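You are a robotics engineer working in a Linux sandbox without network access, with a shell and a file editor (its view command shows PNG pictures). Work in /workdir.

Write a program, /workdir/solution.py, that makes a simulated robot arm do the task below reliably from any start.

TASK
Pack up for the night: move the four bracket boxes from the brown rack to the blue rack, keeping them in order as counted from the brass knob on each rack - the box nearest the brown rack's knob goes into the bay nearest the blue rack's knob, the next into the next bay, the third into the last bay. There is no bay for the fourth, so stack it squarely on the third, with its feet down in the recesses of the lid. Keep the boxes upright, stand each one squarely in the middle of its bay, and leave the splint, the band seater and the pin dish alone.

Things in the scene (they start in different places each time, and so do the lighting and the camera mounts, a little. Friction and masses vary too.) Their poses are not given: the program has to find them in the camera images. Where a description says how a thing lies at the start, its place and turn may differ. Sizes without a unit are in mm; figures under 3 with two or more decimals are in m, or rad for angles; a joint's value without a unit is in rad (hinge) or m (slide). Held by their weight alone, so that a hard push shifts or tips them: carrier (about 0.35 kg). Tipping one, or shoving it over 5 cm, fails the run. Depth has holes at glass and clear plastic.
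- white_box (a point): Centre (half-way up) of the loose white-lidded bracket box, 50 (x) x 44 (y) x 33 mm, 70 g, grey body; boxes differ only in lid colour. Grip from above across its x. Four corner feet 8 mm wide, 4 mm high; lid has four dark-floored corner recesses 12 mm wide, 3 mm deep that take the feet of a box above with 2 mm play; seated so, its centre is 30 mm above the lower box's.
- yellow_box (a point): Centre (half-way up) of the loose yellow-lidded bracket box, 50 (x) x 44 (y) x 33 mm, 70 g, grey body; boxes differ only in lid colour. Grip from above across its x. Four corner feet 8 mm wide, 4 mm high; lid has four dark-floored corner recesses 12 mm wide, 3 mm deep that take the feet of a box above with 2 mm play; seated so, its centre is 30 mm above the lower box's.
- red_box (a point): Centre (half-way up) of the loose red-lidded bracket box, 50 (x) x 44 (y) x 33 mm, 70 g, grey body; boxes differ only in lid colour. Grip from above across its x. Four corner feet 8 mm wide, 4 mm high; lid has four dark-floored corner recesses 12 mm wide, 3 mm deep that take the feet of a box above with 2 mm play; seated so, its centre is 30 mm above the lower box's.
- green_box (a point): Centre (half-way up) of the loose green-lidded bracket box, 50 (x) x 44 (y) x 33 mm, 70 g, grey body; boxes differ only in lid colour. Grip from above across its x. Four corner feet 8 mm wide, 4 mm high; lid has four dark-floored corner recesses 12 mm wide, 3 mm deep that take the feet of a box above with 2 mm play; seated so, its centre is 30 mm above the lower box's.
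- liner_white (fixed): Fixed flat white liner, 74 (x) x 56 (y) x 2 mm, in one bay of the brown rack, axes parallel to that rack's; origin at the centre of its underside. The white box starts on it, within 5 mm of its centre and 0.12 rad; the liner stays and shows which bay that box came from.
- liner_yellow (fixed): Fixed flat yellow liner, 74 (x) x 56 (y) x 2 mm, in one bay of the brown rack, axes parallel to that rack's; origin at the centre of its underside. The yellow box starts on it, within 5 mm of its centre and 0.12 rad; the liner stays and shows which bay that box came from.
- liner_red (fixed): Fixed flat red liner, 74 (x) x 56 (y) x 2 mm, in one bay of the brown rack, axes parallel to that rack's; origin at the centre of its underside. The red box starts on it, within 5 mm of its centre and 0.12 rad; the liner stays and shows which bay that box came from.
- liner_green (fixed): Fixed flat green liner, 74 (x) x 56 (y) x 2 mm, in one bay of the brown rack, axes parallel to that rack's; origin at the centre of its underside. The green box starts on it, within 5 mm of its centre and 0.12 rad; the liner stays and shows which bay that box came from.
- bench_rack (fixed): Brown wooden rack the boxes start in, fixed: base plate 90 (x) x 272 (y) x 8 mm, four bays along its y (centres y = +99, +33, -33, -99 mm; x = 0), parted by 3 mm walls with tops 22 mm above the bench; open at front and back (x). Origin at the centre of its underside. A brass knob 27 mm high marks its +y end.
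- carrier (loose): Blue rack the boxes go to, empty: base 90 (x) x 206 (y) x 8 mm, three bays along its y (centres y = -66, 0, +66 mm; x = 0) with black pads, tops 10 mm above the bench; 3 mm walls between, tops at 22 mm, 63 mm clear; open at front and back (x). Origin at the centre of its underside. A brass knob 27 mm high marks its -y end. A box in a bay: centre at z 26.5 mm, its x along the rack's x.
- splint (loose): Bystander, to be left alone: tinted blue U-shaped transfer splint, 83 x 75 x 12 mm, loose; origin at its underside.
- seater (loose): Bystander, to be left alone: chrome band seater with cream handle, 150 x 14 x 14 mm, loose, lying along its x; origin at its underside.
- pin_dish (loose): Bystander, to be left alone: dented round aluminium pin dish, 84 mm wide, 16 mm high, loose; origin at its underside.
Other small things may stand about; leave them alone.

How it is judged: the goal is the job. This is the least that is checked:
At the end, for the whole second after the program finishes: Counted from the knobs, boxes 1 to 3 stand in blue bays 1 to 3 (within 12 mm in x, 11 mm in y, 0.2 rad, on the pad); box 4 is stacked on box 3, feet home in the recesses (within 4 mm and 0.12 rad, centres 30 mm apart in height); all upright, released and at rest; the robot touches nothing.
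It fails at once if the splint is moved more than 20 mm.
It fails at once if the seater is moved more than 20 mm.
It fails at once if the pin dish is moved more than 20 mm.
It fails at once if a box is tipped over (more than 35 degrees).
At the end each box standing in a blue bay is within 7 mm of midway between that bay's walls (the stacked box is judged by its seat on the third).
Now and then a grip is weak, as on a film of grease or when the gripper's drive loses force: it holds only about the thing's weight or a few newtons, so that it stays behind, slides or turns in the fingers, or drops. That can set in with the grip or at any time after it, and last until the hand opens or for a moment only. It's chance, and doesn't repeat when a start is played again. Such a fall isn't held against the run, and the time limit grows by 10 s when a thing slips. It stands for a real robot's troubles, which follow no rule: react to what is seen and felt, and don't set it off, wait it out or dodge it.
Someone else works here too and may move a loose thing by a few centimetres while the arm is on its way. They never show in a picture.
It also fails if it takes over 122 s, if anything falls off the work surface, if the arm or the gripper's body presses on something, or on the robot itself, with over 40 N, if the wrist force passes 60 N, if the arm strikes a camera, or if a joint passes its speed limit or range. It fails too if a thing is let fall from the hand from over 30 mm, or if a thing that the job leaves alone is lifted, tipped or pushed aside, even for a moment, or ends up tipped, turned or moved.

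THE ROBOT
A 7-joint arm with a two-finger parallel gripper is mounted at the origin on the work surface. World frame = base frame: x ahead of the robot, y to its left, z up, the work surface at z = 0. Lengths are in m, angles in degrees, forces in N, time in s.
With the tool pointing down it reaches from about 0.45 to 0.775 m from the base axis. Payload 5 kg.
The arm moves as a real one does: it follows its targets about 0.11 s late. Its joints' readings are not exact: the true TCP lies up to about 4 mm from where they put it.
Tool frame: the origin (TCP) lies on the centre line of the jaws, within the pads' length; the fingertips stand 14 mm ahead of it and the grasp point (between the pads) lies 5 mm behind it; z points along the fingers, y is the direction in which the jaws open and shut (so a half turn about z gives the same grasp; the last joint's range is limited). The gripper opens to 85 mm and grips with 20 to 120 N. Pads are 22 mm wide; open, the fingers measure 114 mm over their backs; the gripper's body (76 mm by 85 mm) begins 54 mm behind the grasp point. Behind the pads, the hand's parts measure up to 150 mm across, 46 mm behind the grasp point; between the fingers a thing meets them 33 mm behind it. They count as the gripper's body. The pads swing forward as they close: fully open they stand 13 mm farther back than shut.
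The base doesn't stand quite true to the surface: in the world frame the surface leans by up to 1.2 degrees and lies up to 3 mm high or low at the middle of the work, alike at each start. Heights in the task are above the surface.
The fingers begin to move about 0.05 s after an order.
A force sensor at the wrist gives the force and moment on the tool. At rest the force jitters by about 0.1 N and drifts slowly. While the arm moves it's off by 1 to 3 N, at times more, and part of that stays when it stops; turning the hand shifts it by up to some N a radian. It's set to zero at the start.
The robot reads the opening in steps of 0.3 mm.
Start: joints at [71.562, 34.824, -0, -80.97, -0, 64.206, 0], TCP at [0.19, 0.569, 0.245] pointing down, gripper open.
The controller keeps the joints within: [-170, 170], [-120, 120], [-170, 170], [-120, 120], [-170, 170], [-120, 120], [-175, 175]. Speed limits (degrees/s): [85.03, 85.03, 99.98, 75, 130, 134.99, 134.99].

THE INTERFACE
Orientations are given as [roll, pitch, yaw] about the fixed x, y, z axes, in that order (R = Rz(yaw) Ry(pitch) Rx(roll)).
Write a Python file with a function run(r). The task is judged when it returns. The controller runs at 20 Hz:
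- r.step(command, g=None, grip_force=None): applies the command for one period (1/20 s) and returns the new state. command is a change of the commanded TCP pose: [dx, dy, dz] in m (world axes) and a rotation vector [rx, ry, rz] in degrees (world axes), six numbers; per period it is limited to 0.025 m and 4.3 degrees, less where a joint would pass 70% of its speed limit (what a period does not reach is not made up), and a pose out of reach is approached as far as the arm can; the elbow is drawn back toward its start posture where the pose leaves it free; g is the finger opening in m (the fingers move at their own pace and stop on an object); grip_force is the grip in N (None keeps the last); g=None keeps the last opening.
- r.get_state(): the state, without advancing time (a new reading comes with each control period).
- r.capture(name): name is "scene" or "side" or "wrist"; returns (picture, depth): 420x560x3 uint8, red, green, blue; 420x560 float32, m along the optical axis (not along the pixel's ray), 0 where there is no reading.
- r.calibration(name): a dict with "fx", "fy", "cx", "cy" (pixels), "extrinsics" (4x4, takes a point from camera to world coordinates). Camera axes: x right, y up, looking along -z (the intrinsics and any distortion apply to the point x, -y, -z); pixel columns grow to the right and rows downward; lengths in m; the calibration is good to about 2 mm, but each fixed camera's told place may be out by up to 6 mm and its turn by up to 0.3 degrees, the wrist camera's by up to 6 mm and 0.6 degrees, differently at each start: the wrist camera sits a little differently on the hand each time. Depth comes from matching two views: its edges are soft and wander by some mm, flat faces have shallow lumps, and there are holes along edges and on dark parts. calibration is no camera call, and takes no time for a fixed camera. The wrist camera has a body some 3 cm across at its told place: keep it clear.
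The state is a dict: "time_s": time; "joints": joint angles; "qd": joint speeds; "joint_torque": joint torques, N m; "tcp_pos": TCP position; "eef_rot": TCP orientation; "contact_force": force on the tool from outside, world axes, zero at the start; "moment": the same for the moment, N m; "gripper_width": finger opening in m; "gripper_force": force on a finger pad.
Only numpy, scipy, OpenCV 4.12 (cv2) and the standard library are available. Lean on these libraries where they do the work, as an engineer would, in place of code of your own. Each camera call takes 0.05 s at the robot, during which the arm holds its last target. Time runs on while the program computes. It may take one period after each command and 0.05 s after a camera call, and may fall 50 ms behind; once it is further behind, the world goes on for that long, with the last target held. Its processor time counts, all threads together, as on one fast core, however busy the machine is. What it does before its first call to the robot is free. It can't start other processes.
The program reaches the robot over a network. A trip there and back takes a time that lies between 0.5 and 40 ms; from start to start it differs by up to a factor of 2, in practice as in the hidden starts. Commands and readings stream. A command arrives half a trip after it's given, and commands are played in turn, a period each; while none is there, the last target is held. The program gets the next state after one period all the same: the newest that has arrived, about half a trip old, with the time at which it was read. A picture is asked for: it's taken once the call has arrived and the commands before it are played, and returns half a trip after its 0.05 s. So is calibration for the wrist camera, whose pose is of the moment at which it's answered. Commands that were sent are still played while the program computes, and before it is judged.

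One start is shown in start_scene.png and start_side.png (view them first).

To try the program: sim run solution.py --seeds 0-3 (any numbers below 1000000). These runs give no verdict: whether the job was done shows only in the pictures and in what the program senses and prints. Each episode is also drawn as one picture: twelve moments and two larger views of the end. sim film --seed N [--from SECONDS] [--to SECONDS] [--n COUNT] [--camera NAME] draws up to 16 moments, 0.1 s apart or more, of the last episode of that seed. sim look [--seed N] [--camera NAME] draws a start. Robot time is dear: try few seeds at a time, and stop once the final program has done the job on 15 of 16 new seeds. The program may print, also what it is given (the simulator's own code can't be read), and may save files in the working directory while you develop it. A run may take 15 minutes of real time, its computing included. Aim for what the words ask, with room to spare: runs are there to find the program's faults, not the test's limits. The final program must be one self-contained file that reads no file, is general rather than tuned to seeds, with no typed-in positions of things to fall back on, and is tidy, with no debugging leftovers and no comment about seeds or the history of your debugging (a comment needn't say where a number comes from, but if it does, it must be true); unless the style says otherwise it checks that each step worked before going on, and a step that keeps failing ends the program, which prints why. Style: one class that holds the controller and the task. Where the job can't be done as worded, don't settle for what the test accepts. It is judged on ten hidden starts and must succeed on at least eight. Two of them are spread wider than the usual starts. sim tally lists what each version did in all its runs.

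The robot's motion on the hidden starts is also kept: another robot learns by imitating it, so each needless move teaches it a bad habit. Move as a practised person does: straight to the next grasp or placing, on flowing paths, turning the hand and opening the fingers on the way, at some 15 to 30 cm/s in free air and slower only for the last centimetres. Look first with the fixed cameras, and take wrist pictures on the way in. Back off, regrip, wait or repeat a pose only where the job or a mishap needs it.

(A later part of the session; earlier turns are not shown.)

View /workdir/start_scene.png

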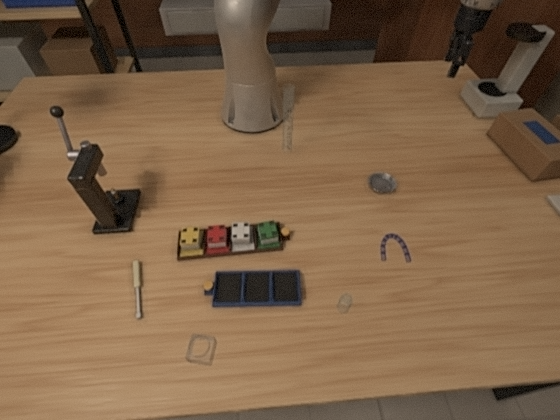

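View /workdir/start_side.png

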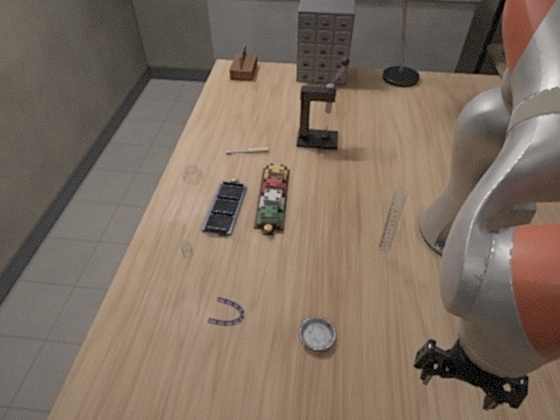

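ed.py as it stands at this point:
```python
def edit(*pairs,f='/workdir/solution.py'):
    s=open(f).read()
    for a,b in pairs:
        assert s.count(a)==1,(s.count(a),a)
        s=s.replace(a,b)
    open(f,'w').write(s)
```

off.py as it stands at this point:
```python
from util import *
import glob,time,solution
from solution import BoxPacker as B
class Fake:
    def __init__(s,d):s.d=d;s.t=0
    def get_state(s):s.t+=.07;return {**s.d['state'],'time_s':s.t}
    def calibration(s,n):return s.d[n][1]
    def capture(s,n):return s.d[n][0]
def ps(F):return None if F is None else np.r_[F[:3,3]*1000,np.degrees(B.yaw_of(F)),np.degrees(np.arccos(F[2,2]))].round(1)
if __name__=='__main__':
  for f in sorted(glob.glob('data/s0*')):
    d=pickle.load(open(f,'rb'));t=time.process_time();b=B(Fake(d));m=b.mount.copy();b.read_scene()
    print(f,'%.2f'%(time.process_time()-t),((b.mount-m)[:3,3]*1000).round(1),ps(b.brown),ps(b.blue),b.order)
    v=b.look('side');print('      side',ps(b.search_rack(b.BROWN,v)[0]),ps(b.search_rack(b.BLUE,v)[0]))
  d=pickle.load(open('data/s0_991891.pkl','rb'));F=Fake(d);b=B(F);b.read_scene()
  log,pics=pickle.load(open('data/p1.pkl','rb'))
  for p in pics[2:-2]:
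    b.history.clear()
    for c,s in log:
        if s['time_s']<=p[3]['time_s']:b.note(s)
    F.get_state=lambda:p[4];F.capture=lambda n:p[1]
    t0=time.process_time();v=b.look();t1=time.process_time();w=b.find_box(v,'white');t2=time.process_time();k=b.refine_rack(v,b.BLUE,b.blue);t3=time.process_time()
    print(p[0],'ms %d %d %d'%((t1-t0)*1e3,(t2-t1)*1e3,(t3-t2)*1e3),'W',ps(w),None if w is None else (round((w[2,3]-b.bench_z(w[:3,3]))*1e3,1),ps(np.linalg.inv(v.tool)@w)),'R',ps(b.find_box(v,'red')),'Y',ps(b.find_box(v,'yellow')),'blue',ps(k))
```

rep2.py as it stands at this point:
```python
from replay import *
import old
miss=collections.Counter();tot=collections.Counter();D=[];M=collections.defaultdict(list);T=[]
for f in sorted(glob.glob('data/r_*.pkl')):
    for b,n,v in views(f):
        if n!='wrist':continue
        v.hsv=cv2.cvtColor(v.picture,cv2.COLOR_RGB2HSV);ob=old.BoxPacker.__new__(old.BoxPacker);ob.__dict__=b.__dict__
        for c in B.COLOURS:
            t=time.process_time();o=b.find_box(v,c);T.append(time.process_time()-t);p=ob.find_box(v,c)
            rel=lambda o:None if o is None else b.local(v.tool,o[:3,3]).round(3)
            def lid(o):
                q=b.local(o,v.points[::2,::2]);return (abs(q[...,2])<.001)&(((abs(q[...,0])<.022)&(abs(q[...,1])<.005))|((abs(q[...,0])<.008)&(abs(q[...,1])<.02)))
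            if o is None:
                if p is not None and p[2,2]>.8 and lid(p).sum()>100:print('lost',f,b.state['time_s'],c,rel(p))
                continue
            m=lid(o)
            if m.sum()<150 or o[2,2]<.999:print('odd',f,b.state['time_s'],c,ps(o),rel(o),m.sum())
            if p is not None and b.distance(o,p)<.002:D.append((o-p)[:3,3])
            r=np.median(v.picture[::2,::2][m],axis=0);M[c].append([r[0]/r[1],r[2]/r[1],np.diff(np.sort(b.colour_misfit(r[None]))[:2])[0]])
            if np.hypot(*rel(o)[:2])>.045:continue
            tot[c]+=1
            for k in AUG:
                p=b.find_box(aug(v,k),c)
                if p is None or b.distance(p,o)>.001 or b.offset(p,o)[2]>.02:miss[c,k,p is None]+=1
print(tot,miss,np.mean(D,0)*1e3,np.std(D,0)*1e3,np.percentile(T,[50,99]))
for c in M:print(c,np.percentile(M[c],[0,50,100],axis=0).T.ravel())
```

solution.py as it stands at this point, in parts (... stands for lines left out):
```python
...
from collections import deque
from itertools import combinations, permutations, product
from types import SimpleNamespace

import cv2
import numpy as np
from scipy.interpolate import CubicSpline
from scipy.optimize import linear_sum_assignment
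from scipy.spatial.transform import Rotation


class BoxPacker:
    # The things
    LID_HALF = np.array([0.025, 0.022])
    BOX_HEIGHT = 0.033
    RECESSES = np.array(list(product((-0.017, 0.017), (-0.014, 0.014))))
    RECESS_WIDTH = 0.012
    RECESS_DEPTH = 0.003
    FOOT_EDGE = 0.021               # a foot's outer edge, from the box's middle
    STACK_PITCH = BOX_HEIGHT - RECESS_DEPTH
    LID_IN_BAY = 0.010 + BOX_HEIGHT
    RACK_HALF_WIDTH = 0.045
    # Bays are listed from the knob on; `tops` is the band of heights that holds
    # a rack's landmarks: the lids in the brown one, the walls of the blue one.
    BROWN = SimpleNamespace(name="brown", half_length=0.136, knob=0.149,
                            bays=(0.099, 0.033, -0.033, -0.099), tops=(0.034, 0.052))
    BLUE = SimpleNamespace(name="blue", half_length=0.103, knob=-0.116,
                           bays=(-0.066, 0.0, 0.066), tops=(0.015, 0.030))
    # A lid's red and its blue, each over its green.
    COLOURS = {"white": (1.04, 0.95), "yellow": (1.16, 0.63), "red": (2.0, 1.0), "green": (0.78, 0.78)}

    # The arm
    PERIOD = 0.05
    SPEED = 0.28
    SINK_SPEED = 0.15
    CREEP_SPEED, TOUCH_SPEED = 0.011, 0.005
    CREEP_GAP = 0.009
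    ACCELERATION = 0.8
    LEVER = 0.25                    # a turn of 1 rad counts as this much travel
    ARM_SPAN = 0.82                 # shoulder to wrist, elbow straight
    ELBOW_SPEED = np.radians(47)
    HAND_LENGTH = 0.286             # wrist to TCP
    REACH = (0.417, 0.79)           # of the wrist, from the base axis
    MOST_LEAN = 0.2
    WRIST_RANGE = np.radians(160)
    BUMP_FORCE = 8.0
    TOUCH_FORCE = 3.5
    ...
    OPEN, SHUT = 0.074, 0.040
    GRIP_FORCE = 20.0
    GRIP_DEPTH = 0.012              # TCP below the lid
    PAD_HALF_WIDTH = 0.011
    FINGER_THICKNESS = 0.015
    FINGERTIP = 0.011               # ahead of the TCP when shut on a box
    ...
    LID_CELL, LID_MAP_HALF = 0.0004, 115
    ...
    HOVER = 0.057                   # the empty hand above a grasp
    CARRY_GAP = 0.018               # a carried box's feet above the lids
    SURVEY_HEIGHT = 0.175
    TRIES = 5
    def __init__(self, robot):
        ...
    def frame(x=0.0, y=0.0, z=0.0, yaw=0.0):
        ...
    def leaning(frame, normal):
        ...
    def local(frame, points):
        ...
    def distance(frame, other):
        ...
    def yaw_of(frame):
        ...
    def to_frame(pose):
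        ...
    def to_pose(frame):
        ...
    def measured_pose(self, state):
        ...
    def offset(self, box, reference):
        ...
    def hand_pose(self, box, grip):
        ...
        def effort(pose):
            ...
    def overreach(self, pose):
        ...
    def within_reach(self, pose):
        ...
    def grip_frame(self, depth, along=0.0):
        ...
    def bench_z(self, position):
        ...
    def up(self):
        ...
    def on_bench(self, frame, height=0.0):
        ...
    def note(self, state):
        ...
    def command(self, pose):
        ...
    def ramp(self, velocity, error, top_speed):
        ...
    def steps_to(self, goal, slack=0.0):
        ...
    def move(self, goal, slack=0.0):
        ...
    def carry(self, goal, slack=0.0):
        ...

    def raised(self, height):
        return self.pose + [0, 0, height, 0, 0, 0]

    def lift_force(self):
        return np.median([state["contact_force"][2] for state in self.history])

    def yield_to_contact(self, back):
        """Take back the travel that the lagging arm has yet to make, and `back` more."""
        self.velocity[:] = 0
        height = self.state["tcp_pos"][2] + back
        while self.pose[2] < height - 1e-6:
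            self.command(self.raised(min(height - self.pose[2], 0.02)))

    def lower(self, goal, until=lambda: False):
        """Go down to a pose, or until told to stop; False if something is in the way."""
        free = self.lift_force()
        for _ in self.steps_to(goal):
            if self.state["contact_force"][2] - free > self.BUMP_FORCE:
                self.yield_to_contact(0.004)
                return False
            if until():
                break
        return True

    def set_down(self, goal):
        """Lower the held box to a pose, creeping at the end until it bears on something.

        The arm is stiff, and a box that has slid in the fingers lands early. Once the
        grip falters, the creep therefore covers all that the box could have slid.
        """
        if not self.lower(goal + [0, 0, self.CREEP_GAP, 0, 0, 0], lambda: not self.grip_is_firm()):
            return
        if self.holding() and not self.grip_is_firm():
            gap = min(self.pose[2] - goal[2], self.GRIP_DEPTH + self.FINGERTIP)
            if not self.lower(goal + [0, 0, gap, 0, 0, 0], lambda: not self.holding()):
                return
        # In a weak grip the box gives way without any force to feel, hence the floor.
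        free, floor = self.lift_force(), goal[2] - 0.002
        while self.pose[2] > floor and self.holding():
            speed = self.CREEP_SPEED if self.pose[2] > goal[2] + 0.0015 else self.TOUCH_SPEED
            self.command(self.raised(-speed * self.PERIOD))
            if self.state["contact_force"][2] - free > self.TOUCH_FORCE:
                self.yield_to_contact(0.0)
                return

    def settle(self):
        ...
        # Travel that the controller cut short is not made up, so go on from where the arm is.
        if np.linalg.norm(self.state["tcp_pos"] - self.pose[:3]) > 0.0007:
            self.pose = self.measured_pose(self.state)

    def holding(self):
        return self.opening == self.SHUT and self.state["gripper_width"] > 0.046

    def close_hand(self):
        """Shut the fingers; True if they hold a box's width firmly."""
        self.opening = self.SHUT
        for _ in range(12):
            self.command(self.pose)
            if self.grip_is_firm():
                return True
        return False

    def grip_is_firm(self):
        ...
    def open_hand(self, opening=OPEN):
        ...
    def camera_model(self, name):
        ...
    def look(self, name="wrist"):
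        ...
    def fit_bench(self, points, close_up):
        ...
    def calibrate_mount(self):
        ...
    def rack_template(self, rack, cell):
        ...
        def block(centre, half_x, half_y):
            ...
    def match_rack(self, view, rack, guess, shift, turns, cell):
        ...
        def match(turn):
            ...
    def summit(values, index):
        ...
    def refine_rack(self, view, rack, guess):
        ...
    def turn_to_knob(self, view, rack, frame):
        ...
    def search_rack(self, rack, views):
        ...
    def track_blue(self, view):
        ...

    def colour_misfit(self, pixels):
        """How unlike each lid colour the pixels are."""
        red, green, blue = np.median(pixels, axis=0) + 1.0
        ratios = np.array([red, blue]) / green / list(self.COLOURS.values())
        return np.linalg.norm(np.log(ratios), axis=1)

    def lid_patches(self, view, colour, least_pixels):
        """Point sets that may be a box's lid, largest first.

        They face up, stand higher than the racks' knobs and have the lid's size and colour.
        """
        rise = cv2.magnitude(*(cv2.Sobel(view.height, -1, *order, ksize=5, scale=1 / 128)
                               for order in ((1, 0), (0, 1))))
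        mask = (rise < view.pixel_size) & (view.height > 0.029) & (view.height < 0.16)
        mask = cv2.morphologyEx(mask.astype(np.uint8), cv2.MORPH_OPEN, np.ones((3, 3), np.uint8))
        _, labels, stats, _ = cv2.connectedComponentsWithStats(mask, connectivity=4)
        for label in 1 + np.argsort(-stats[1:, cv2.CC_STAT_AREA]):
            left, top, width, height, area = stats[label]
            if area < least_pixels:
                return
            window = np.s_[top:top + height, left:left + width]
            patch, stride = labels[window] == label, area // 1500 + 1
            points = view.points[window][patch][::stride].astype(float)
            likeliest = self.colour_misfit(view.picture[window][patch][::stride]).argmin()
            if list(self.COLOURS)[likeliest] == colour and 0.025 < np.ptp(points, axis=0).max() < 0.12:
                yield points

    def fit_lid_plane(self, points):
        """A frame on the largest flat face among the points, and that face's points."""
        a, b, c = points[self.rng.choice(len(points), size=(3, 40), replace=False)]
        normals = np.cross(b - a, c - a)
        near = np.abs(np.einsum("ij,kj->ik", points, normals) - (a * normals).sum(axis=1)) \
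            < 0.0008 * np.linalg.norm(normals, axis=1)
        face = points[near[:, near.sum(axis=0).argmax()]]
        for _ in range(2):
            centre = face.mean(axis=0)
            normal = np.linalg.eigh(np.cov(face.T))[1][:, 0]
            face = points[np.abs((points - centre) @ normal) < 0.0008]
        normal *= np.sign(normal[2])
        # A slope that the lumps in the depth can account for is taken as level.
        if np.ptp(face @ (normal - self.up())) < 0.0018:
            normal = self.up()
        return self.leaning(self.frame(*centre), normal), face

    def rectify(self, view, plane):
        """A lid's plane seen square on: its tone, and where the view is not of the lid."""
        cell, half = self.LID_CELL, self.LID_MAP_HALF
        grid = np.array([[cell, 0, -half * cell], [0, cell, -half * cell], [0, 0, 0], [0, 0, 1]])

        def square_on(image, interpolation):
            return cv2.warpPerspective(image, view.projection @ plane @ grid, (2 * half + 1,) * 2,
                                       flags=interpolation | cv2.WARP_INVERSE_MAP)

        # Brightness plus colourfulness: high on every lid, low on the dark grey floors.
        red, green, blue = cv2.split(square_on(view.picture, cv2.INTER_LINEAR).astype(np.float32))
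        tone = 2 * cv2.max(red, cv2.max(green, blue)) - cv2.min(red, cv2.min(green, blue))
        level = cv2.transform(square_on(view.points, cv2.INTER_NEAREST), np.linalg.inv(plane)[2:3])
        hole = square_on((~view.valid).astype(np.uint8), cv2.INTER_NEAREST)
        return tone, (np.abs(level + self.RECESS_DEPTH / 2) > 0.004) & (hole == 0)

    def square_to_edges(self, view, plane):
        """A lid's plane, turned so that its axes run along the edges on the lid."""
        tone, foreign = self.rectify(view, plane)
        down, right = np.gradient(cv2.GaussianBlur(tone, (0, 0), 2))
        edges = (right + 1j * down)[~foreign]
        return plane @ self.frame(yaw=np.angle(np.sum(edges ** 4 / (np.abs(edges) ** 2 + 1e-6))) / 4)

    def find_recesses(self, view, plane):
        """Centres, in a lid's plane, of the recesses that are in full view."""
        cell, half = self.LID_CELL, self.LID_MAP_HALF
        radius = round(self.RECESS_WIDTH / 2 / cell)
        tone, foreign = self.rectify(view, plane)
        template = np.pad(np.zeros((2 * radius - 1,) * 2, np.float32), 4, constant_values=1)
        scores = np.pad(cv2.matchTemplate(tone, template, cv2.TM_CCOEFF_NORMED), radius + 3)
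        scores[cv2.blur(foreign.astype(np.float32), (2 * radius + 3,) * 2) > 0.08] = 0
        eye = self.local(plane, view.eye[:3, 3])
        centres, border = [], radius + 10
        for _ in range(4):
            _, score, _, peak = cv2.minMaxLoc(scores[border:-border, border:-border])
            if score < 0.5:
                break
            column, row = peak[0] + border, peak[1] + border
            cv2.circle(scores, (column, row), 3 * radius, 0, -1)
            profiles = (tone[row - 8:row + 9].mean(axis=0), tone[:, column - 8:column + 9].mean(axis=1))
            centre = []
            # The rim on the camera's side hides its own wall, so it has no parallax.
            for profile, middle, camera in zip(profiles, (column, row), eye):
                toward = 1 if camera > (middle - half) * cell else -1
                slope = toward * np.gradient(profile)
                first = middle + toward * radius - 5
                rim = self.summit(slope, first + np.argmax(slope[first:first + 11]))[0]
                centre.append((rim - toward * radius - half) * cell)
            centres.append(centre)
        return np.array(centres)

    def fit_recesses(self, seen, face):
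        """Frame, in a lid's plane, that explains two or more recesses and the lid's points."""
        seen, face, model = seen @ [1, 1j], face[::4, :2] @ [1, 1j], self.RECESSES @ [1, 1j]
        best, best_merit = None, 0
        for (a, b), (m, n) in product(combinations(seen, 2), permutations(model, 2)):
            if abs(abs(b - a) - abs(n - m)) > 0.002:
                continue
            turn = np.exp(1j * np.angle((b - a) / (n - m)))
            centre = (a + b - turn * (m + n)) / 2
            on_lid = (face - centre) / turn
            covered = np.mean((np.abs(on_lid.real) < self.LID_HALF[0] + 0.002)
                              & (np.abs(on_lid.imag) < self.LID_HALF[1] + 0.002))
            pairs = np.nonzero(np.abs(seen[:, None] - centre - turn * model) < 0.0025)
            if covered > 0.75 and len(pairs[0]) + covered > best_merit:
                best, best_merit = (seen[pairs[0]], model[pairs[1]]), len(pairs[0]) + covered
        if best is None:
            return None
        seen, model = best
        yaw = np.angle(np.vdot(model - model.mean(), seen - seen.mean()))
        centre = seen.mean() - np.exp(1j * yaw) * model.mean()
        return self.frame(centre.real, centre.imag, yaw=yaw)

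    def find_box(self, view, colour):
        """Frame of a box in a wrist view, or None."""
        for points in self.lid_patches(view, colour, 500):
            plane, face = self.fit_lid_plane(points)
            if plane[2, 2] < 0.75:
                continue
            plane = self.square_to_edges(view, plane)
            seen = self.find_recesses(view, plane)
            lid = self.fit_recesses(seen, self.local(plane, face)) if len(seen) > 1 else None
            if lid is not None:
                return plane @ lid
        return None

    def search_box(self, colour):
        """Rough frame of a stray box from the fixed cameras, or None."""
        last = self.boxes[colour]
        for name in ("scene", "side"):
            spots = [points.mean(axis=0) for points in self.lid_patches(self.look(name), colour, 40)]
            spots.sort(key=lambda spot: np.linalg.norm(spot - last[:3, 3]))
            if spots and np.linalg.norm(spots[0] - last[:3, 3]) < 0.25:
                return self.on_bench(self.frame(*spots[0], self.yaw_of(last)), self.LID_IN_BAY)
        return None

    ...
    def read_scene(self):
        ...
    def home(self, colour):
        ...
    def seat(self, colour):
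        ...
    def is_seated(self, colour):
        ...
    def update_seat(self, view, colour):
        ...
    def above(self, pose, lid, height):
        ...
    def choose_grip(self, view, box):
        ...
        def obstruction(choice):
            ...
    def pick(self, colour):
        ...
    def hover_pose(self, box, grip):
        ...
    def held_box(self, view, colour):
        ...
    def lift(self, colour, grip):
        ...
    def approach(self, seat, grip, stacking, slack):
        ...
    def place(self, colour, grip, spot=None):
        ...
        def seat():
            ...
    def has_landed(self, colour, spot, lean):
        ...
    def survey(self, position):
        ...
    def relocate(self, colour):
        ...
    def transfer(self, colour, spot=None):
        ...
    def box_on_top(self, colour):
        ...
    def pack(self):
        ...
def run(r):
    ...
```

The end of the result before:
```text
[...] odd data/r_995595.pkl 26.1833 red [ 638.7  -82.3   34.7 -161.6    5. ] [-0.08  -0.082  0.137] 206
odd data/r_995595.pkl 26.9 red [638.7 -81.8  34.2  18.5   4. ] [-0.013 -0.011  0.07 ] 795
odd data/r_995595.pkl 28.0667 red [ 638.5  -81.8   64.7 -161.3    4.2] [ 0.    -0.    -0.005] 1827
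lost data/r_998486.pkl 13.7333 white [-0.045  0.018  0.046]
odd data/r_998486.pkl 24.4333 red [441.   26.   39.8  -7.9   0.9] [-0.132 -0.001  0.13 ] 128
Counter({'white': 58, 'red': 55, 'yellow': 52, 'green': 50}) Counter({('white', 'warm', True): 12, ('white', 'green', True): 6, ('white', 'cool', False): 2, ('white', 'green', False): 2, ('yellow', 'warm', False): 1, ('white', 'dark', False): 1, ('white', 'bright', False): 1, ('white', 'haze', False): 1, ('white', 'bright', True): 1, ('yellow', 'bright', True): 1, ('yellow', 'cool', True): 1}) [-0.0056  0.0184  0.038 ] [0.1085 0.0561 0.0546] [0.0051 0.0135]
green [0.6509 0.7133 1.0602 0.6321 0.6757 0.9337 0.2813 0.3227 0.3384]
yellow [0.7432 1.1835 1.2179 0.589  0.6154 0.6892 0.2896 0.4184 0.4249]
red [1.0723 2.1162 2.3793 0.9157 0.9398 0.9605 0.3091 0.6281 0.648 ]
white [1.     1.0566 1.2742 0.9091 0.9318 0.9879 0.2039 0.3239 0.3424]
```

```bash
cd /workdir; python3 - <<'E'
from ed import edit
s=open('solution.py').read()
def between(a,b): i=s.index(a);return s[i:s.index(b,i)]
edit(
(between('    COLOURS = {','\n\n    # The arm'),'''    COLOURS = {"white": (1.05, 0.93), "yellow": (1.18, 0.62),
               "red": (2.1, 0.94), "green": (0.71, 0.68)}'''),
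('its tone, and where the view is not of the lid."""','the tone, and the height above the plane."""'),
(between('        def square_on(','    def square_to_edges'),
'''        def square_on(image, interpolation, outside=0):
            return cv2.warpPerspective(image, view.projection @ plane @ grid, (2 * half + 1,) * 2,
                                       flags=interpolation | cv2.WARP_INVERSE_MAP, borderValue=outside)

        # Brightness plus colourfulness: high on every lid, low on the dark grey floors.
        red, green, blue = cv2.split(square_on(view.picture, cv2.INTER_LINEAR).astype(np.float32))
        tone = 2 * cv2.max(red, cv2.max(green, blue)) - cv2.min(red, cv2.min(green, blue))
        # What lies outside the picture counts as covered, a hole in the depth as on the plane.
        points = square_on(view.points, cv2.INTER_NEAREST, tuple(view.eye[:3, 3]))
        level = cv2.transform(points, np.linalg.inv(plane)[2:3])
        level[square_on((~view.valid).astype(np.uint8), cv2.INTER_NEAREST) > 0] = 0
        return tone, level

'''),
('''        tone, foreign = self.rectify(view, plane)
        down,''','''        tone, level = self.rectify(view, plane)
        down,'''),
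('[~foreign]','[np.abs(level) < 0.005]'),
('def find_recesses(self, view, plane):','def find_recesses(self, tone, level, eye):'),
('''        tone, foreign = self.rectify(view, plane)
''',''),
('cv2.blur(foreign.astype(np.float32), ','cv2.blur(np.float32(np.abs(level) > 0.005), '),
('        eye = self.local(plane, view.eye[:3, 3])\n',''),
(between('    def fit_recesses(','        best, best_merit = None'),
'''    def fit_recesses(self, seen, level):
        """Frame, in a lid's plane, that explains two or more recesses and the depth.

        Points of the plane are complex numbers here.
        """
        seen, model = seen @ [1, 1j], self.RECESSES @ [1, 1j]
        probes = np.array(list(product(np.linspace(-0.85, 0.85, 7), repeat=2))) * self.LID_HALF @ [1, 1j]
'''),
(between('            on_lid = (face','        if best is None'),
'''            cells = (centre + turn * probes) / self.LID_CELL + self.LID_MAP_HALF * (1 + 1j)
            heights = map_coordinates(level, [cells.imag, cells.real], order=0, mode="nearest")
            on_lid, through_lid = np.mean(np.abs(heights) < 0.005), np.mean(heights < -0.005)
            pairs = np.nonzero(np.abs(seen[:, None] - centre - turn * model) < 0.0025)
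            if on_lid > 0.45 and through_lid < 0.1 and len(pairs[0]) + on_lid > best_merit:
                best, best_merit = (seen[pairs[0]], model[pairs[1]]), len(pairs[0]) + on_lid
'''),
('''            seen = self.find_recesses(view, plane)
            lid = self.fit_recesses(seen, self.local(plane, face)) if''','''            tone, level = self.rectify(view, plane)
            seen = self.find_recesses(tone, level, self.local(plane, view.eye[:3, 3]))
            lid = self.fit_recesses(seen, level) if'''),
('from scipy.optimize','from scipy.ndimage import map_coordinates\nfrom scipy.optimize'),
)
edit(("            if np.hypot(*rel(o)","            if list(B.COLOURS)[b.colour_misfit(r[None]).argmin()]!=c or b.colour_misfit(r[None]).min()>.15:print('colour',f,b.state['time_s'],c,rel(o),r)\n            if np.hypot(*rel(o)"),f='/workdir/rep2.py')
E
export OPENBLAS_NUM_THREADS=1; python3 rep2.py; cat > a6.py <<'E'
from off import *
for f in sorted(glob.glob('data/s0*')):
    b=B(Fake(pickle.load(open(f,'rb'))));b.read_scene();print(b.order,[None if (o:=b.search_box(c)) is None else round(b.distance(o,b.boxes[c])*1e3) for c in b.order])
E
python3 a6.py
```

```text
lost data/r_1010581.pkl 3.0417 green [-0.093  0.025  0.053]
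colour data/r_1010581.pkl 6.6083 green [ 0.    -0.     0.015] [177. 167. 156.]
lost data/r_1010581.pkl 16.1917 white [-0.014 -0.128  0.047]
colour data/r_1010785.pkl 2.775 white [-0.03   0.024  0.054] [142.  60.  56.]
lost data/r_1010785.pkl 13.1583 yellow [-0.087 -0.021  0.046]
lost data/r_1010785.pkl 22.65 white [-0.035 -0.002  0.018]
lost data/r_1024354.pkl 2.6667 yellow [-0.097  0.013  0.059]
lost data/r_986812.pkl 10.5583 white [ 0.005 -0.096  0.047]
colour data/r_986812.pkl 11.0917 white [-0.031 -0.144  0.085] [237. 186. 174.]
lost data/r_986812.pkl 11.0917 red [-0.031 -0.144  0.085]
lost data/r_991891.pkl 20.1333 red [-0.064 -0.001  0.018]
lost data/r_993920.pkl 11.3167 red [-0.088 -0.026  0.048]
colour data/r_993920.pkl 17.2167 red [ 0.    -0.    -0.012] [125.  69.  64.]
lost data/r_995545.pkl 11.5083 red [-0.084  0.015  0.046]
colour data/r_995595.pkl 3.1417 yellow [-0.031  0.02   0.046] [63.  85.  58.5]
lost data/r_995595.pkl 17.2167 yellow [0.063 0.13  0.046]
odd data/r_995595.pkl 26.1833 red [ 638.7  -82.2   34.6 -161.7    4.4] [-0.08  -0.082  0.138] 203
odd data/r_995595.pkl 26.9 red [638.7 -81.8  34.2  18.5   4. ] [-0.013 -0.011  0.07 ] 796
odd data/r_995595.pkl 28.0667 red [ 638.5  -81.8   64.7 -161.3    4.2] [ 0.    -0.    -0.005] 1827
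lost data/r_998486.pkl 8.6 yellow [-0.069  0.025  0.046]
lost data/r_998486.pkl 13.7333 white [-0.045  0.018  0.046]
lost data/r_998486.pkl 24.4333 red [-0.132 -0.001  0.13 ]
lost data/r_999771.pkl 2.9583 red [-0.06   0.015  0.051]
Counter({'white': 58, 'red': 55, 'yellow': 53, 'green': 50}) Counter({('green', 'haze', True): 10, ('yellow', 'bright', True): 4, ('red', 'haze', True): 3, ('yellow', 'haze', True): 2, ('white', 'dark', True): 1, ('white', 'bright', True): 1, ('white', 'cool', False): 1, ('white', 'green', False): 1, ('yellow', 'cool', True): 1}) [0.0015 0.0138 0.0374] [0.0506 0.0581 0.0263] [0.0049 0.0135]
green [0.6509 0.7133 1.0599 0.6321 0.6757 0.9341 0.2131 0.4676 0.5011]
yellow [0.7412 1.1835 1.2179 0.589  0.6164 0.6882 0.2488 0.4074 0.4219]
red [1.8116 2.122  2.3793 0.9241 0.9412 0.9605 0.3844 0.6874 0.6932]
white [1.0273 1.0565 2.3667 0.9107 0.9323 0.9558 0.2261 0.414  0.6895]
['green', 'red', 'yellow', 'white'] [9, 5, 5, 6]
['white', 'green', 'yellow', 'red'] [2, 5, 1, 3]
['red', 'white', 'green', 'yellow'] [5, 4, 6, 6]
['yellow', 'green', 'white', 'red'] [4, 7, 4, 4]
['white', 'red', 'yellow', 'green'] [7, 6, 5, 4]
['white', 'yellow', 'green', 'red'] [3, 3, 6, 5]
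['yellow', 'white', 'green', 'red'] [3, 5, 6, 1]
['red', 'green', 'yellow', 'white'] [5, 4, 2, 5]
```

```bash
cd /workdir; python3 - <<'E'
from ed import edit
edit(('''            cells = (centre + turn''','''            if abs(centre) > self.LID_HALF[0]:
                continue            # these are a neighbour's recesses
            cells = (centre + turn'''),
('(1.18, 0.62)','(1.17, 0.66)'),('(2.1, 0.94)','(1.9, 0.94)'),('(0.71, 0.68)','(0.76, 0.73)'),
('''face among the points, and that face's points."""''','''face among the points."""'''),
('return self.leaning(self.frame(*centre), normal), face','return self.leaning(self.frame(*centre), normal)'),
('plane, face = self.fit_lid_plane','plane = self.fit_lid_plane'))
E
OPENBLAS_NUM_THREADS=1 python3 rep2.py | grep -v lost; sed -n '/- the job/,$p' solution.py
```

```text
colour data/r_1010581.pkl 22.275 red [ 0.     0.    -0.012] [156.  70.  66.]
colour data/r_1010581.pkl 23.35 red [ 0.     0.    -0.012] [178.  77.  73.]
colour data/r_1010581.pkl 24.7833 red [ 0.     0.    -0.012] [155.  66.  63.]
colour data/r_1010581.pkl 25.7583 red [-0.001 -0.001  0.099] [166.  72.  69.]
colour data/r_1010785.pkl 2.775 red [-0.03   0.024  0.054] [142.  60.  56.]
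colour data/r_1010785.pkl 3.8917 red [ 0.002  0.    -0.013] [150.  65.  61.]
colour data/r_1010785.pkl 4.8667 red [ 0.002 -0.    -0.012] [202.  87.  81.]
colour data/r_1010785.pkl 5.4333 red [ 0.002 -0.    -0.012] [183.  78.  73.]
colour data/r_1010785.pkl 6.5583 red [ 0.002 -0.    -0.012] [212.  91.  85.]
colour data/r_1010785.pkl 15.7 green [ 0.     0.    -0.012] [ 76. 111.  71.]
colour data/r_1010785.pkl 16.8167 green [ 0.    -0.    -0.012] [ 71. 104.  66.]
colour data/r_1010785.pkl 21.2833 green [0.042 0.021 0.044] [ 75. 109.  69.]
colour data/r_1010785.pkl 23.5667 red [-0.134 -0.002  0.129] [138.  58.  54.]
colour data/r_1024354.pkl 17.7083 red [0.026 0.023 0.044] [137.  60.  57.]
colour data/r_984684.pkl 21.1083 red [-0.001 -0.     0.099] [174.  76.  73.]
colour data/r_986812.pkl 11.0917 white [-0.031 -0.144  0.085] [237. 186. 174.]
colour data/r_995595.pkl 17.2167 green [-0.001  0.139  0.046] [ 69. 106.  67.]
odd data/r_995595.pkl 26.1833 red [ 638.7  -81.9   35.  -162.2    5.9] [-0.079 -0.082  0.137] 203
odd data/r_995595.pkl 26.9 red [638.7 -81.8  34.2  18.5   4. ] [-0.013 -0.011  0.07 ] 796
odd data/r_995595.pkl 28.0667 red [ 638.5  -81.8   64.7 -161.3    4.2] [ 0.    -0.    -0.005] 1827
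colour data/r_998486.pkl 3.2667 red [-0.021  0.023  0.05 ] [160.  70.  66.]
colour data/r_998486.pkl 4.45 red [ 0.001 -0.    -0.012] [173.  77.  73.]
colour data/r_998486.pkl 8.6 green [-0.005  0.03   0.046] [ 79. 117.  76.]
Counter({'white': 57, 'red': 55, 'yellow': 52, 'green': 49}) Counter({('white', 'warm', True): 46, ('yellow', 'warm', False): 2, ('white', 'bright', True): 2, ('white', 'cool', False): 1, ('white', 'green', False): 1, ('yellow', 'bright', True): 1, ('yellow', 'cool', True): 1}) [-0.0008  0.0177  0.038 ] [0.0484 0.0481 0.0271] [0.0051 0.0136]
green [0.6509 0.7132 0.7975 0.6321 0.6754 0.7342 0.3051 0.394  0.4022]
yellow [1.0811 1.1832 1.2179 0.589  0.6161 0.6532 0.2724 0.3588 0.3596]
red [1.8116 2.122  2.3793 0.9265 0.9412 0.9605 0.4836 0.5844 0.5931]
white [1.0273 1.0563 1.2742 0.9107 0.9318 0.9558 0.1667 0.3515 0.3596]
    # ----------------------------------------------------------------- the job

    def read_scene(self):
        """Find both racks and the order of the boxes."""
        self.calibrate_mount()
        views = [self.look("scene"), self.look("side")]
        self.brown = self.search_rack(self.BROWN, views)
        self.blue = self.search_rack(self.BLUE, views)
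        misfit = np.zeros((4, 4))
        for view in views:
            tops = view.valid & (np.abs(view.height - self.LID_IN_BAY) < 0.005)
            x, y, _ = self.local(self.brown, view.points[tops]).T
            for row, bay in enumerate(self.BROWN.bays):
                pixels = view.picture[tops][(np.abs(x) < 0.012) & (np.abs(y - bay) < 0.015)]
                if len(pixels) > 10:
                    misfit[row] += self.colour_misfit(pixels) ** 2
        if not misfit.any(axis=1).all():
            raise RuntimeError("the brown rack does not show four boxes")
        self.order = [list(self.COLOURS)[column] for column in linear_sum_assignment(misfit)[1]]
        self.boxes = {colour: self.home(colour) for colour in self.order}

    def home(self, colour):
        """A box's place in the brown rack."""
        bay = self.BROWN.bays[self.order.index(colour)]
        return self.on_bench(self.brown @ self.frame(y=bay), self.LID_IN_BAY)

    def seat(self, colour):
        """Where a box belongs: in its bay of the blue rack, or on the third box."""
        if colour == self.order[3]:
            return self.boxes[self.order[2]] @ self.frame(z=self.STACK_PITCH)
        bay = self.BLUE.bays[self.order.index(colour)]
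        return self.on_bench(self.blue @ self.frame(y=bay), self.LID_IN_BAY)

    def is_seated(self, colour):
        shift, turn, tilt = self.offset(self.boxes[colour], self.seat(colour))
        # On the stack it is the height that tells whether the feet are home.
        room = (0.004, 0.004, 0.0015) if colour == self.order[3] else (0.007, 0.0045, 0.0025)
        return bool((np.abs(shift) < room).all()) and turn < 0.09 and tilt < 0.05

    def update_seat(self, view, colour):
        """Bring a box's seat up to date; True if this view has measured it closely."""
        third, fourth = self.order[2:]
        if colour != fourth:
            return self.track_blue(view)
        found = self.find_box(view, third)
        if found is None:
            self.track_blue(view)
            return False
        # Motion blur can use up the play of the feet. A picture taken on the move only
        # confirms that the third box still stands where it was set down.
        if not view.still and self.distance(found, self.boxes[third]) < 0.004:
            return True
        self.boxes[third] = found
        return view.still

    def above(self, pose, lid, height):
        """`pose` raised by `height`, and by more if its box's lid is lower than a racked one."""
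        shortfall = self.bench_z(pose) + self.LID_IN_BAY - lid[2, 3]
        return pose + [0, 0, height + max(shortfall, 0), 0, 0, 0]

    def choose_grip(self, view, box):
        """The deepest, widest grip that leaves the fingers room, and its opening."""
        use = view.valid[::3, ::3] & (view.points[::3, ::3, 2] < view.tool[2, 3] - 0.018)
        x, y, z = self.local(box, view.points[::3, ::3][use]).T
        beside = (np.abs(x) > self.LID_HALF[0] + 0.004) & (np.abs(x) < 0.06) & (np.abs(y) < 0.03)
        x, y, z = np.abs(x[beside]), y[beside], z[beside]

        def obstruction(choice):
            depth, along, opening = choice
            swept = ((x < opening / 2 + self.FINGER_THICKNESS + 0.002)
                     & (np.abs(y - along) < self.PAD_HALF_WIDTH + 0.002)
                     & (z > -depth - self.FINGERTIP - 0.002))
            return max(swept.sum(), 25)     # soft depth edges leave a few stray points

        choice = min(product((self.GRIP_DEPTH, 0.005, 0.0), (0.0, -0.009, 0.009),
                             (self.OPEN, 0.058)), key=obstruction)
        if obstruction(choice) > 70:
            raise RuntimeError("there is no room for the fingers beside the box")
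        depth, along, opening = choice
        return self.grip_frame(depth, along), opening

    def pick(self, colour):
        """Go to a box and grip it; returns the grip (the tool in the box's frame) or None."""
        self.opening = self.OPEN
        grip = self.grip_frame(self.GRIP_DEPTH)
        for slack in (0.015, 0.0):
            self.move(self.hover_pose(self.boxes[colour], grip), slack)
            view = self.look()
            box = self.find_box(view, colour)
            if box is not None:
                break
        else:
            self.relocate(colour)
            return None

        self.boxes[colour] = box
        grip, opening = self.choose_grip(view, box)
        self.opening = opening
        self.move(self.hover_pose(box, grip), 0.03)
        goal = self.hand_pose(box, grip)
        if opening < self.OPEN or np.abs(goal[3:5]).max() > 0.1:
            # A leaning or hemmed-in box is entered along its own axis.
            self.move(self.to_pose(self.to_frame(goal) @ self.frame(z=-0.035)), 0.002)
        if self.lower(goal) and self.close_hand():
            self.packed.discard(colour)
            return grip
        self.open_hand(opening)
        self.move(self.raised(self.HOVER), 0.015)
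        return None

    def hover_pose(self, box, grip):
        return self.above(self.hand_pose(box, grip), box, self.HOVER)

    def held_box(self, view, colour):
        """Frame of the box in the hand, or None if it is not there."""
        box = self.find_box(view, colour) if self.holding() else None
        if box is None:
            return None
        x, y, z = self.local(view.tool, box[:3, 3])
        return box if abs(x) < 0.03 and abs(y) < 0.006 and z < self.FINGERTIP + 0.002 else None

    def lift(self, colour, grip):
        """Lift a gripped box clear of the others; True if it comes along without slipping."""
        clear = self.above(self.pose, self.boxes[colour], self.BOX_HEIGHT + self.CARRY_GAP)
        if not self.carry(clear, 0.016):
            return False
        view = self.look()
        box = self.held_box(view, colour)
        if box is None:
            return False
        shift, _, tilt = self.offset(box, view.tool @ np.linalg.inv(grip))
        return self.grip_is_firm() and shift[2] > -0.004 and tilt < 0.12

    def approach(self, seat, grip, stacking, slack):
        """Carry the held box to just above a seat; False if it is lost on the way."""
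        aim = self.hand_pose(seat, grip)
        gate = self.above(aim, seat, self.CARRY_GAP + (0.008 if stacking else self.BOX_HEIGHT))
        if stacking:
            # From a little short of the stack, the camera sees the lid past the held box.
            gate[:2] -= 0.018 * self.to_frame(aim)[:2, 0]
        return (self.carry(self.raised(max(gate[2] - self.pose[2], 0)), 0.025)
                and self.carry(gate, slack))

    def place(self, colour, grip, spot=None):
        """Set the held box on its seat, or on `spot`, and let go; False if it is lost."""
        stacking = spot is None and colour == self.order[3]

        def seat():
            return self.seat(colour) if spot is None else spot

        for attempt in range(self.TRIES):
            at_speed = attempt == 0 and spot is None
            if not self.approach(seat(), grip, stacking, 0.015 if at_speed else 0.0):
                return False
            if attempt:
                self.settle()
            view = self.look()
            box = self.held_box(view, colour)
            if box is None:
                continue
            grip = np.linalg.inv(box) @ view.tool
            if spot is None and not self.update_seat(view, colour):
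                continue
            goal = self.hand_pose(seat(), grip)
            lean = self.offset(self.to_frame(goal) @ np.linalg.inv(grip), seat())[2]
            goal[2] += lean * self.FOOT_EDGE
            if self.approach(seat(), grip, stacking, 0.018):
                self.set_down(goal)
            if self.has_landed(colour, spot, lean):
                self.open_hand()
                return True
        if self.holding() and self.state["gripper_force"] > 0.1:
            raise RuntimeError(f"the {colour} box will not go into its place")
        return False

    def has_landed(self, colour, spot, lean):
        """Check, before letting go, that the held box stands where it should."""
        view = self.look()
        box = self.held_box(view, colour)
        if box is None:
            return False
        tilt = np.arccos(min(box[:3, 2] @ self.up(), 1.0))
        if tilt < lean + 0.05:
            # Set down by a leaning hand, it levels out as the fingers open.
            box = self.leaning(box @ self.frame(z=-self.BOX_HEIGHT), self.up())
            box = box @ self.frame(z=self.BOX_HEIGHT - tilt * self.FOOT_EDGE)
        self.boxes[colour] = box
        if spot is not None:
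            return box[2, 3] < spot[2, 3] + 0.01
        if colour != self.order[3]:
            self.track_blue(view)
        return self.is_seated(colour)

    def survey(self, position):
        """Look from high above a position, and judge anew each box that is in view."""
        goal = np.array([*position[:2], self.bench_z(position) + self.SURVEY_HEIGHT,
                         0, 0, self.pose[5]])
        self.move(self.raised(goal[2] - self.pose[2]), 0.07)
        self.move(self.within_reach(goal))
        self.settle()
        view = self.look()
        found = {colour: self.find_box(view, colour) for colour in self.order}
        found = {colour: box for colour, box in found.items() if box is not None}
        self.track_blue(view)
        for colour, box in found.items():
            # A packed box was measured more closely when it was set down.
            if colour not in self.packed or self.distance(box, self.boxes[colour]) > 0.002:
                self.boxes[colour] = box
        self.packed -= set(found)
        self.packed |= {colour for colour in found if self.is_seated(colour)}
        if self.order[2] not in self.packed:
            self.packed.discard(self.order[3])
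        return found

    def relocate(self, colour):
        """Find a box that is not where it was thought to be."""
        if colour in self.survey(self.boxes[colour][:3, 3]):
            return
        rough = self.search_box(colour)
        if rough is None or colour not in self.survey(rough[:3, 3]):
            raise RuntimeError(f"the {colour} box is not to be seen standing upright")

    def transfer(self, colour, spot=None):
        """Make one try at moving a box to its seat, or to `spot`."""
        grip = self.pick(colour)
        if grip is None:
            print(f"Could not grip the {colour} box.")
            return
        origin = self.boxes[colour]
        if not self.lift(colour, grip):
            print(f"The {colour} box slips in the fingers.")
            spot = origin
        if self.holding() and self.place(colour, grip, spot):
            if spot is None:
                self.packed.add(colour)
            self.move(self.raised(self.HOVER), 0.03)
            return
        print(f"The {colour} box has left the fingers.")
        self.opening = self.OPEN
        lost_at = self.history[0]["tcp_pos"]
        if np.hypot(*(lost_at - origin[:3, 3])[:2]) < 0.012:
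            self.boxes[colour] = origin
            self.settle()
        else:
            self.boxes[colour] = self.frame(*lost_at, self.yaw_of(origin))
            self.relocate(colour)

    def box_on_top(self, colour):
        """The colour of a box that stands on this one, or None."""
        for other in self.order:
            shift = self.offset(self.boxes[other], self.boxes[colour])[0]
            if shift[2] > 0.02 and np.hypot(*shift[:2]) < 0.04:
                return other
        return None

    def pack(self):
        self.read_scene()
        tries = dict.fromkeys(self.order, 0)
        while len(self.packed) < len(self.order):
            colour = next(colour for colour in self.order if colour not in self.packed)
            tries[colour] += 1
            if tries[colour] > self.TRIES:
                raise RuntimeError(f"the {colour} box is not in place after {self.TRIES} tries")
            upper = self.box_on_top(colour)
            if upper is None:
                self.transfer(colour)
            else:
                self.transfer(upper, self.home(upper))
            if len(self.packed) == len(self.order):
                # The hand's way out is also the last check of the whole rack.
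                self.survey((self.pose[:3] + self.blue[:3, 3]) / 2)


def run(r):
    try:
        BoxPacker(r).pack()
        print("All four boxes are packed.")
    except RuntimeError as reason:
        print(f"Stopped: {reason}.")
```

```bash
cd /workdir; python3 - <<'E'
from ed import edit
s=open('solution.py').read()
def between(a,b): i=s.index(a);return s[i:s.index(b,i)]
edit(
(between("    # A lid's red and",'\n\n    # The arm'),'''    # A lid's red and its blue, each over its green; pale shades, as glare makes them.
    COLOURS = {"white": (1.05, 0.93), "yellow": (1.12, 0.74),
               "red": (1.33, 0.93), "green": (0.88, 0.80)}'''),
('def lid_patches(self, view, colour, least_pixels):','def lid_patches(self, view, colour, expected, least_pixels):'),
('''        They face up, stand higher than the racks' knobs and have the lid's size and colour.
''','''        They face up, stand higher than the racks' knobs and have a lid's size. They lie
        where the lid is expected, or have its colour and are not another box's lid.
'''),
(between('            likeliest = ','    def fit_lid_plane'),
'''            if not 0.025 < np.ptp(points, axis=0).max() < 0.12:
                continue
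            misfit = self.colour_misfit(view.picture[window][patch][::stride])
            here, *elsewhere = np.linalg.norm(places - points.mean(axis=0), axis=1) < 0.02
            if here or (list(self.COLOURS)[misfit.argmin()] == colour and not any(elsewhere)):
                yield points

'''),
('''        for label in 1 + np.argsort''','''        places = np.array([expected] + [box[:3, 3] for other, box in self.boxes.items()
                                        if other != colour])
        for label in 1 + np.argsort'''),
('''    def find_box(self, view, colour):
        """Frame of a box in a wrist view, or None."""
        for points in self.lid_patches(view, colour, 500):''','''    def find_box(self, view, colour, in_hand=False):
        """Frame of a box in a wrist view, or None."""
        expected = view.tool @ self.frame(z=-self.GRIP_DEPTH / 2) if in_hand else self.boxes[colour]
        for points in self.lid_patches(view, colour, expected[:3, 3], 500):'''),
('self.find_box(view, colour) if self.holding()','self.find_box(view, colour, in_hand=True) if self.holding()'),
('''            spots = [points.mean(axis=0) for points in self.lid_patches(self.look(name), colour, 40)]
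''','''            spots = [points.mean(axis=0)
                     for points in self.lid_patches(self.look(name), colour, last[:3, 3], 40)]
'''),
('''        if not view.still and self.distance(found, self.boxes[third]) < 0.004:
''','''        shift, turn, _ = self.offset(found, self.boxes[third])
        if not view.still and np.linalg.norm(shift) < 0.004 and turn < 0.04:
'''),
('''        if self.holding() and not self.grip_is_firm():
            gap = min(self.pose[2] - goal[2], self.GRIP_DEPTH + self.FINGERTIP)
            if not self.lower(goal + [0, 0, gap, 0, 0, 0], lambda: not self.holding()):
                return
''','''        if self.feels_box() and not self.grip_is_firm():
            gap = min(self.pose[2] - goal[2], self.GRIP_DEPTH + self.FINGERTIP)
            if not self.lower(goal + [0, 0, gap, 0, 0, 0], lambda: not self.feels_box()):
                return
        if not self.feels_box():
            self.pull_up(0.004)
            return
'''),
('''    def close_hand(''','''    def feels_box(self):
        return self.holding() and self.state["gripper_force"] > 0.1

    def close_hand('''),
('''        if self.holding() and self.state["gripper_force"] > 0.1:
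            raise''','''        if self.feels_box():
            raise'''),
)
s=open('solution.py').read().replace('yield_to_contact','pull_up');open('solution.py','w').write(s)
E
sed -i 's/ or b.colour_misfit(r\[None\]).min()>.15//; s/^        if n!=.wrist.:continue/&\n        b.boxes={c:np.eye(4) for c in B.COLOURS}/' rep2.py; export OPENBLAS_NUM_THREADS=1; python3 rep2.py | grep -v lost; python3 a6.py
cat > inj_misc.py <<'E'

# faults: box 1 stays behind; box 2 is released on its way down; box 3 lands 7 mm early; the stack misses by 5 mm
def _loosen(self,wait,n):
    step=self.robot.step; c=[0]
    def bad(cmd,g,f):
        c[0]+=1
        if c[0]>wait: g=.0515
        if c[0]>=wait+n: del self.robot.step
        return step(cmd,g,f)
    self.robot.step=bad
_done=set()
def _once(self,k):
    if len(self.packed)==k and (id(self),k) not in _done: _done.add((id(self),k)); return True
_lift,_sd=BoxPacker.lift,BoxPacker.set_down
def _l(self,*a):
    if _once(self,0): _loosen(self,0,7)
    return _lift(self,*a)
def _s(self,goal):
    if _once(self,1): _loosen(self,0,2)
    if _once(self,2): goal=goal-[0,0,.007,0,0,0]
    if _once(self,3): goal=goal+[0.0035,0.0035,0,0,0,0]
    return _sd(self,goal)
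BoxPacker.lift,BoxPacker.set_down=_l,_s
E
cat solution.py inj_misc.py devtail.py > fault_misc.py; sim run fault_misc.py --seeds 9; cat solution.py inj_drop.py devtail.py > fault_drop.py; sim run fault_drop.py --seeds 12-14
```

```text
odd data/r_995595.pkl 26.1833 red [ 638.7  -82.1   34.7 -161.8    5. ] [-0.08  -0.082  0.137] 204
odd data/r_995595.pkl 26.9 red [638.7 -81.8  34.2  18.5   4. ] [-0.013 -0.011  0.07 ] 796
odd data/r_995595.pkl 28.0667 red [ 638.5  -81.8   64.7 -161.3    4.2] [ 0.    -0.    -0.005] 1827
Counter({'white': 57, 'red': 55, 'yellow': 52, 'green': 49}) Counter({('white', 'warm', True): 57, ('white', 'green', True): 57, ('yellow', 'warm', False): 2, ('white', 'bright', True): 2, ('yellow', 'cool', True): 2, ('white', 'cool', False): 1, ('green', 'green', False): 1, ('yellow', 'bright', True): 1}) [0.0001 0.0181 0.0382] [0.0619 0.0547 0.0306] [0.0051 0.014 ]
green [0.6509 0.7132 0.7975 0.6321 0.6754 0.7342 0.1731 0.1924 0.2112]
yellow [1.0811 1.1832 1.2179 0.589  0.6161 0.6532 0.1595 0.2038 0.2222]
red [1.2742 2.1204 2.3793 0.9241 0.9409 0.9605 0.148  0.2168 0.2242]
white [1.0273 1.0561 1.0795 0.9107 0.9313 0.9558 0.1802 0.2161 0.2317]
['green', 'red', 'yellow', 'white'] [9, 5, 5, 6]
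['white', 'green', 'yellow', 'red'] [2, 5, 1, 3]
['red', 'white', 'green', 'yellow'] [5, 4, 6, 6]
['yellow', 'green', 'white', 'red'] [4, 7, 4, 4]
['white', 'red', 'yellow', 'green'] [7, 6, 5, 4]
['white', 'yellow', 'green', 'red'] [3, 3, 6, 5]
['yellow', 'white', 'green', 'red'] [3, 5, 6, 1]
['red', 'green', 'yellow', 'white'] [5, 4, 2, 5]
seed 9: ran (15.39 s, 0.49 s of it while the program computed)
  peaks (forces smoothed over 0.04 s; joint_speed as a share of its limit): {'wrist_N': 21.17, 'joint_speed': 0.43}; upsets: ['carrier was moved 22 mm at 6.3 s']
  printed:
    The white box slips in the fingers.
    The white box has left the fingers.
    The red box has left the fingers.
    Stopped: the red box is not to be seen standing upright.
    log 999771   0.24 read_scene (['white', 'red', 'green', 'yellow'], [539.3, -27.3, -2.0, 5.2, 1.2], [419.9, -118.2, -5.1, 7.4, 1.2])
    white [-0.9 -0.2  0.8] 0.2 0.1 | red [14.9 11.6 38.6] 6.5 0.9 | green [ 1.493e+02 -1.580e+01 -1.000e-01] 3.3 0.0 | yellow [ -6.9 -67.8 -30. ] 10.1 0.0
seed 9 drawn, picture: /workdir/pics/film_24_9.png
1 run
seed 12: ran (38.42 s, 0.45 s of it while the program computed)
  peaks (forces smoothed over 0.04 s; joint_speed as a share of its limit): {'wrist_N': 15.48, 'joint_speed': 0.58}
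  printed:
    The white box slips in the fingers.
    drops {np.int64(1): 0.40021594604348776, np.int64(2): 0.3521289151137857}
    The yellow box has left the fingers.
    The red box has left the fingers.
    All four boxes are packed.
    log 997835   0.21 read_scene (['white', 'yellow', 'red', 'green'], [590.5, 62.5, 2.8, -5.9, 0.6], [391.4, 170.1, 1.3, -6.6, 0.6])
    white [-1.7 -1.1 -0.7] 0.0 0.1 | yellow [-0.2 -0.9 -0.4] 0.1 0.1 | red [ 0.3 -0.8 -0.2] 0.1 0.0 | green [ 0.1  0.  -0.2] 0.0 0.0
seed 13: ran (14.91 s, 0.51 s of it while the program computed)
  peaks (forces smoothed over 0.04 s; joint_speed as a share of its limit): {'wrist_N': 16.97, 'joint_speed': 0.63}; upsets: ['carrier was moved 32 mm at 2.3 s']
  printed:
    drops {np.int64(1): 0.7992970859194153, np.int64(2): 0.19842620608633987}
    The yellow box has left the fingers.
    Stopped: the yellow box is not to be seen standing upright.
    log 1017101   0.24 read_scene (['white', 'yellow', 'red', 'green'], [657.6, -11.4, 4.9, -4.1, 1.3], [461.2, 42.6, 1.1, -9.0, 1.3])
    white [-1.2  0.5  0.5] 0.2 0.0 | yellow [21.5  3.7 38.1] 5.0 1.2 | red [ 2.193e+02 -9.460e+01 -2.000e-01] 10.7 0.0 | green [-11.4 -61.  -26.7] 6.4 0.2
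seed 14: ran (23.06 s, 0.41 s of it while the program computed)
  peaks (forces smoothed over 0.04 s; joint_speed as a share of its limit): {'wrist_N': 13.47, 'joint_speed': 0.66}
  printed:
    drops {np.int64(1): 0.18814653905985318, np.int64(2): 0.20347948637675695}
    The red box has left the fingers.
    The yellow box has left the fingers.
    Stopped: the yellow box is not to be seen standing upright.
    log 1010920   0.21 read_scene (['white', 'red', 'yellow', 'green'], [633.6, 28.9, -0.5, 6.2, 0.8], [476.8, -41.1, -2.9, 3.8, 0.8])
    white [-0.2  0.6 -1.1] 0.0 0.1 | red [ 0.2  0.1 -1.1] 0.1 0.0 | yellow [117.6 -27.2  38.1] 0.4 0.6 | green [-45.1  77.3 -68.1] 0.7 0.6
seed 12 drawn, picture: /workdir/pics/film_27_12.png
seed 13 drawn, picture: /workdir/pics/film_27_13.png
seed 14 drawn, picture: /workdir/pics/film_27_14.png
3 run
```

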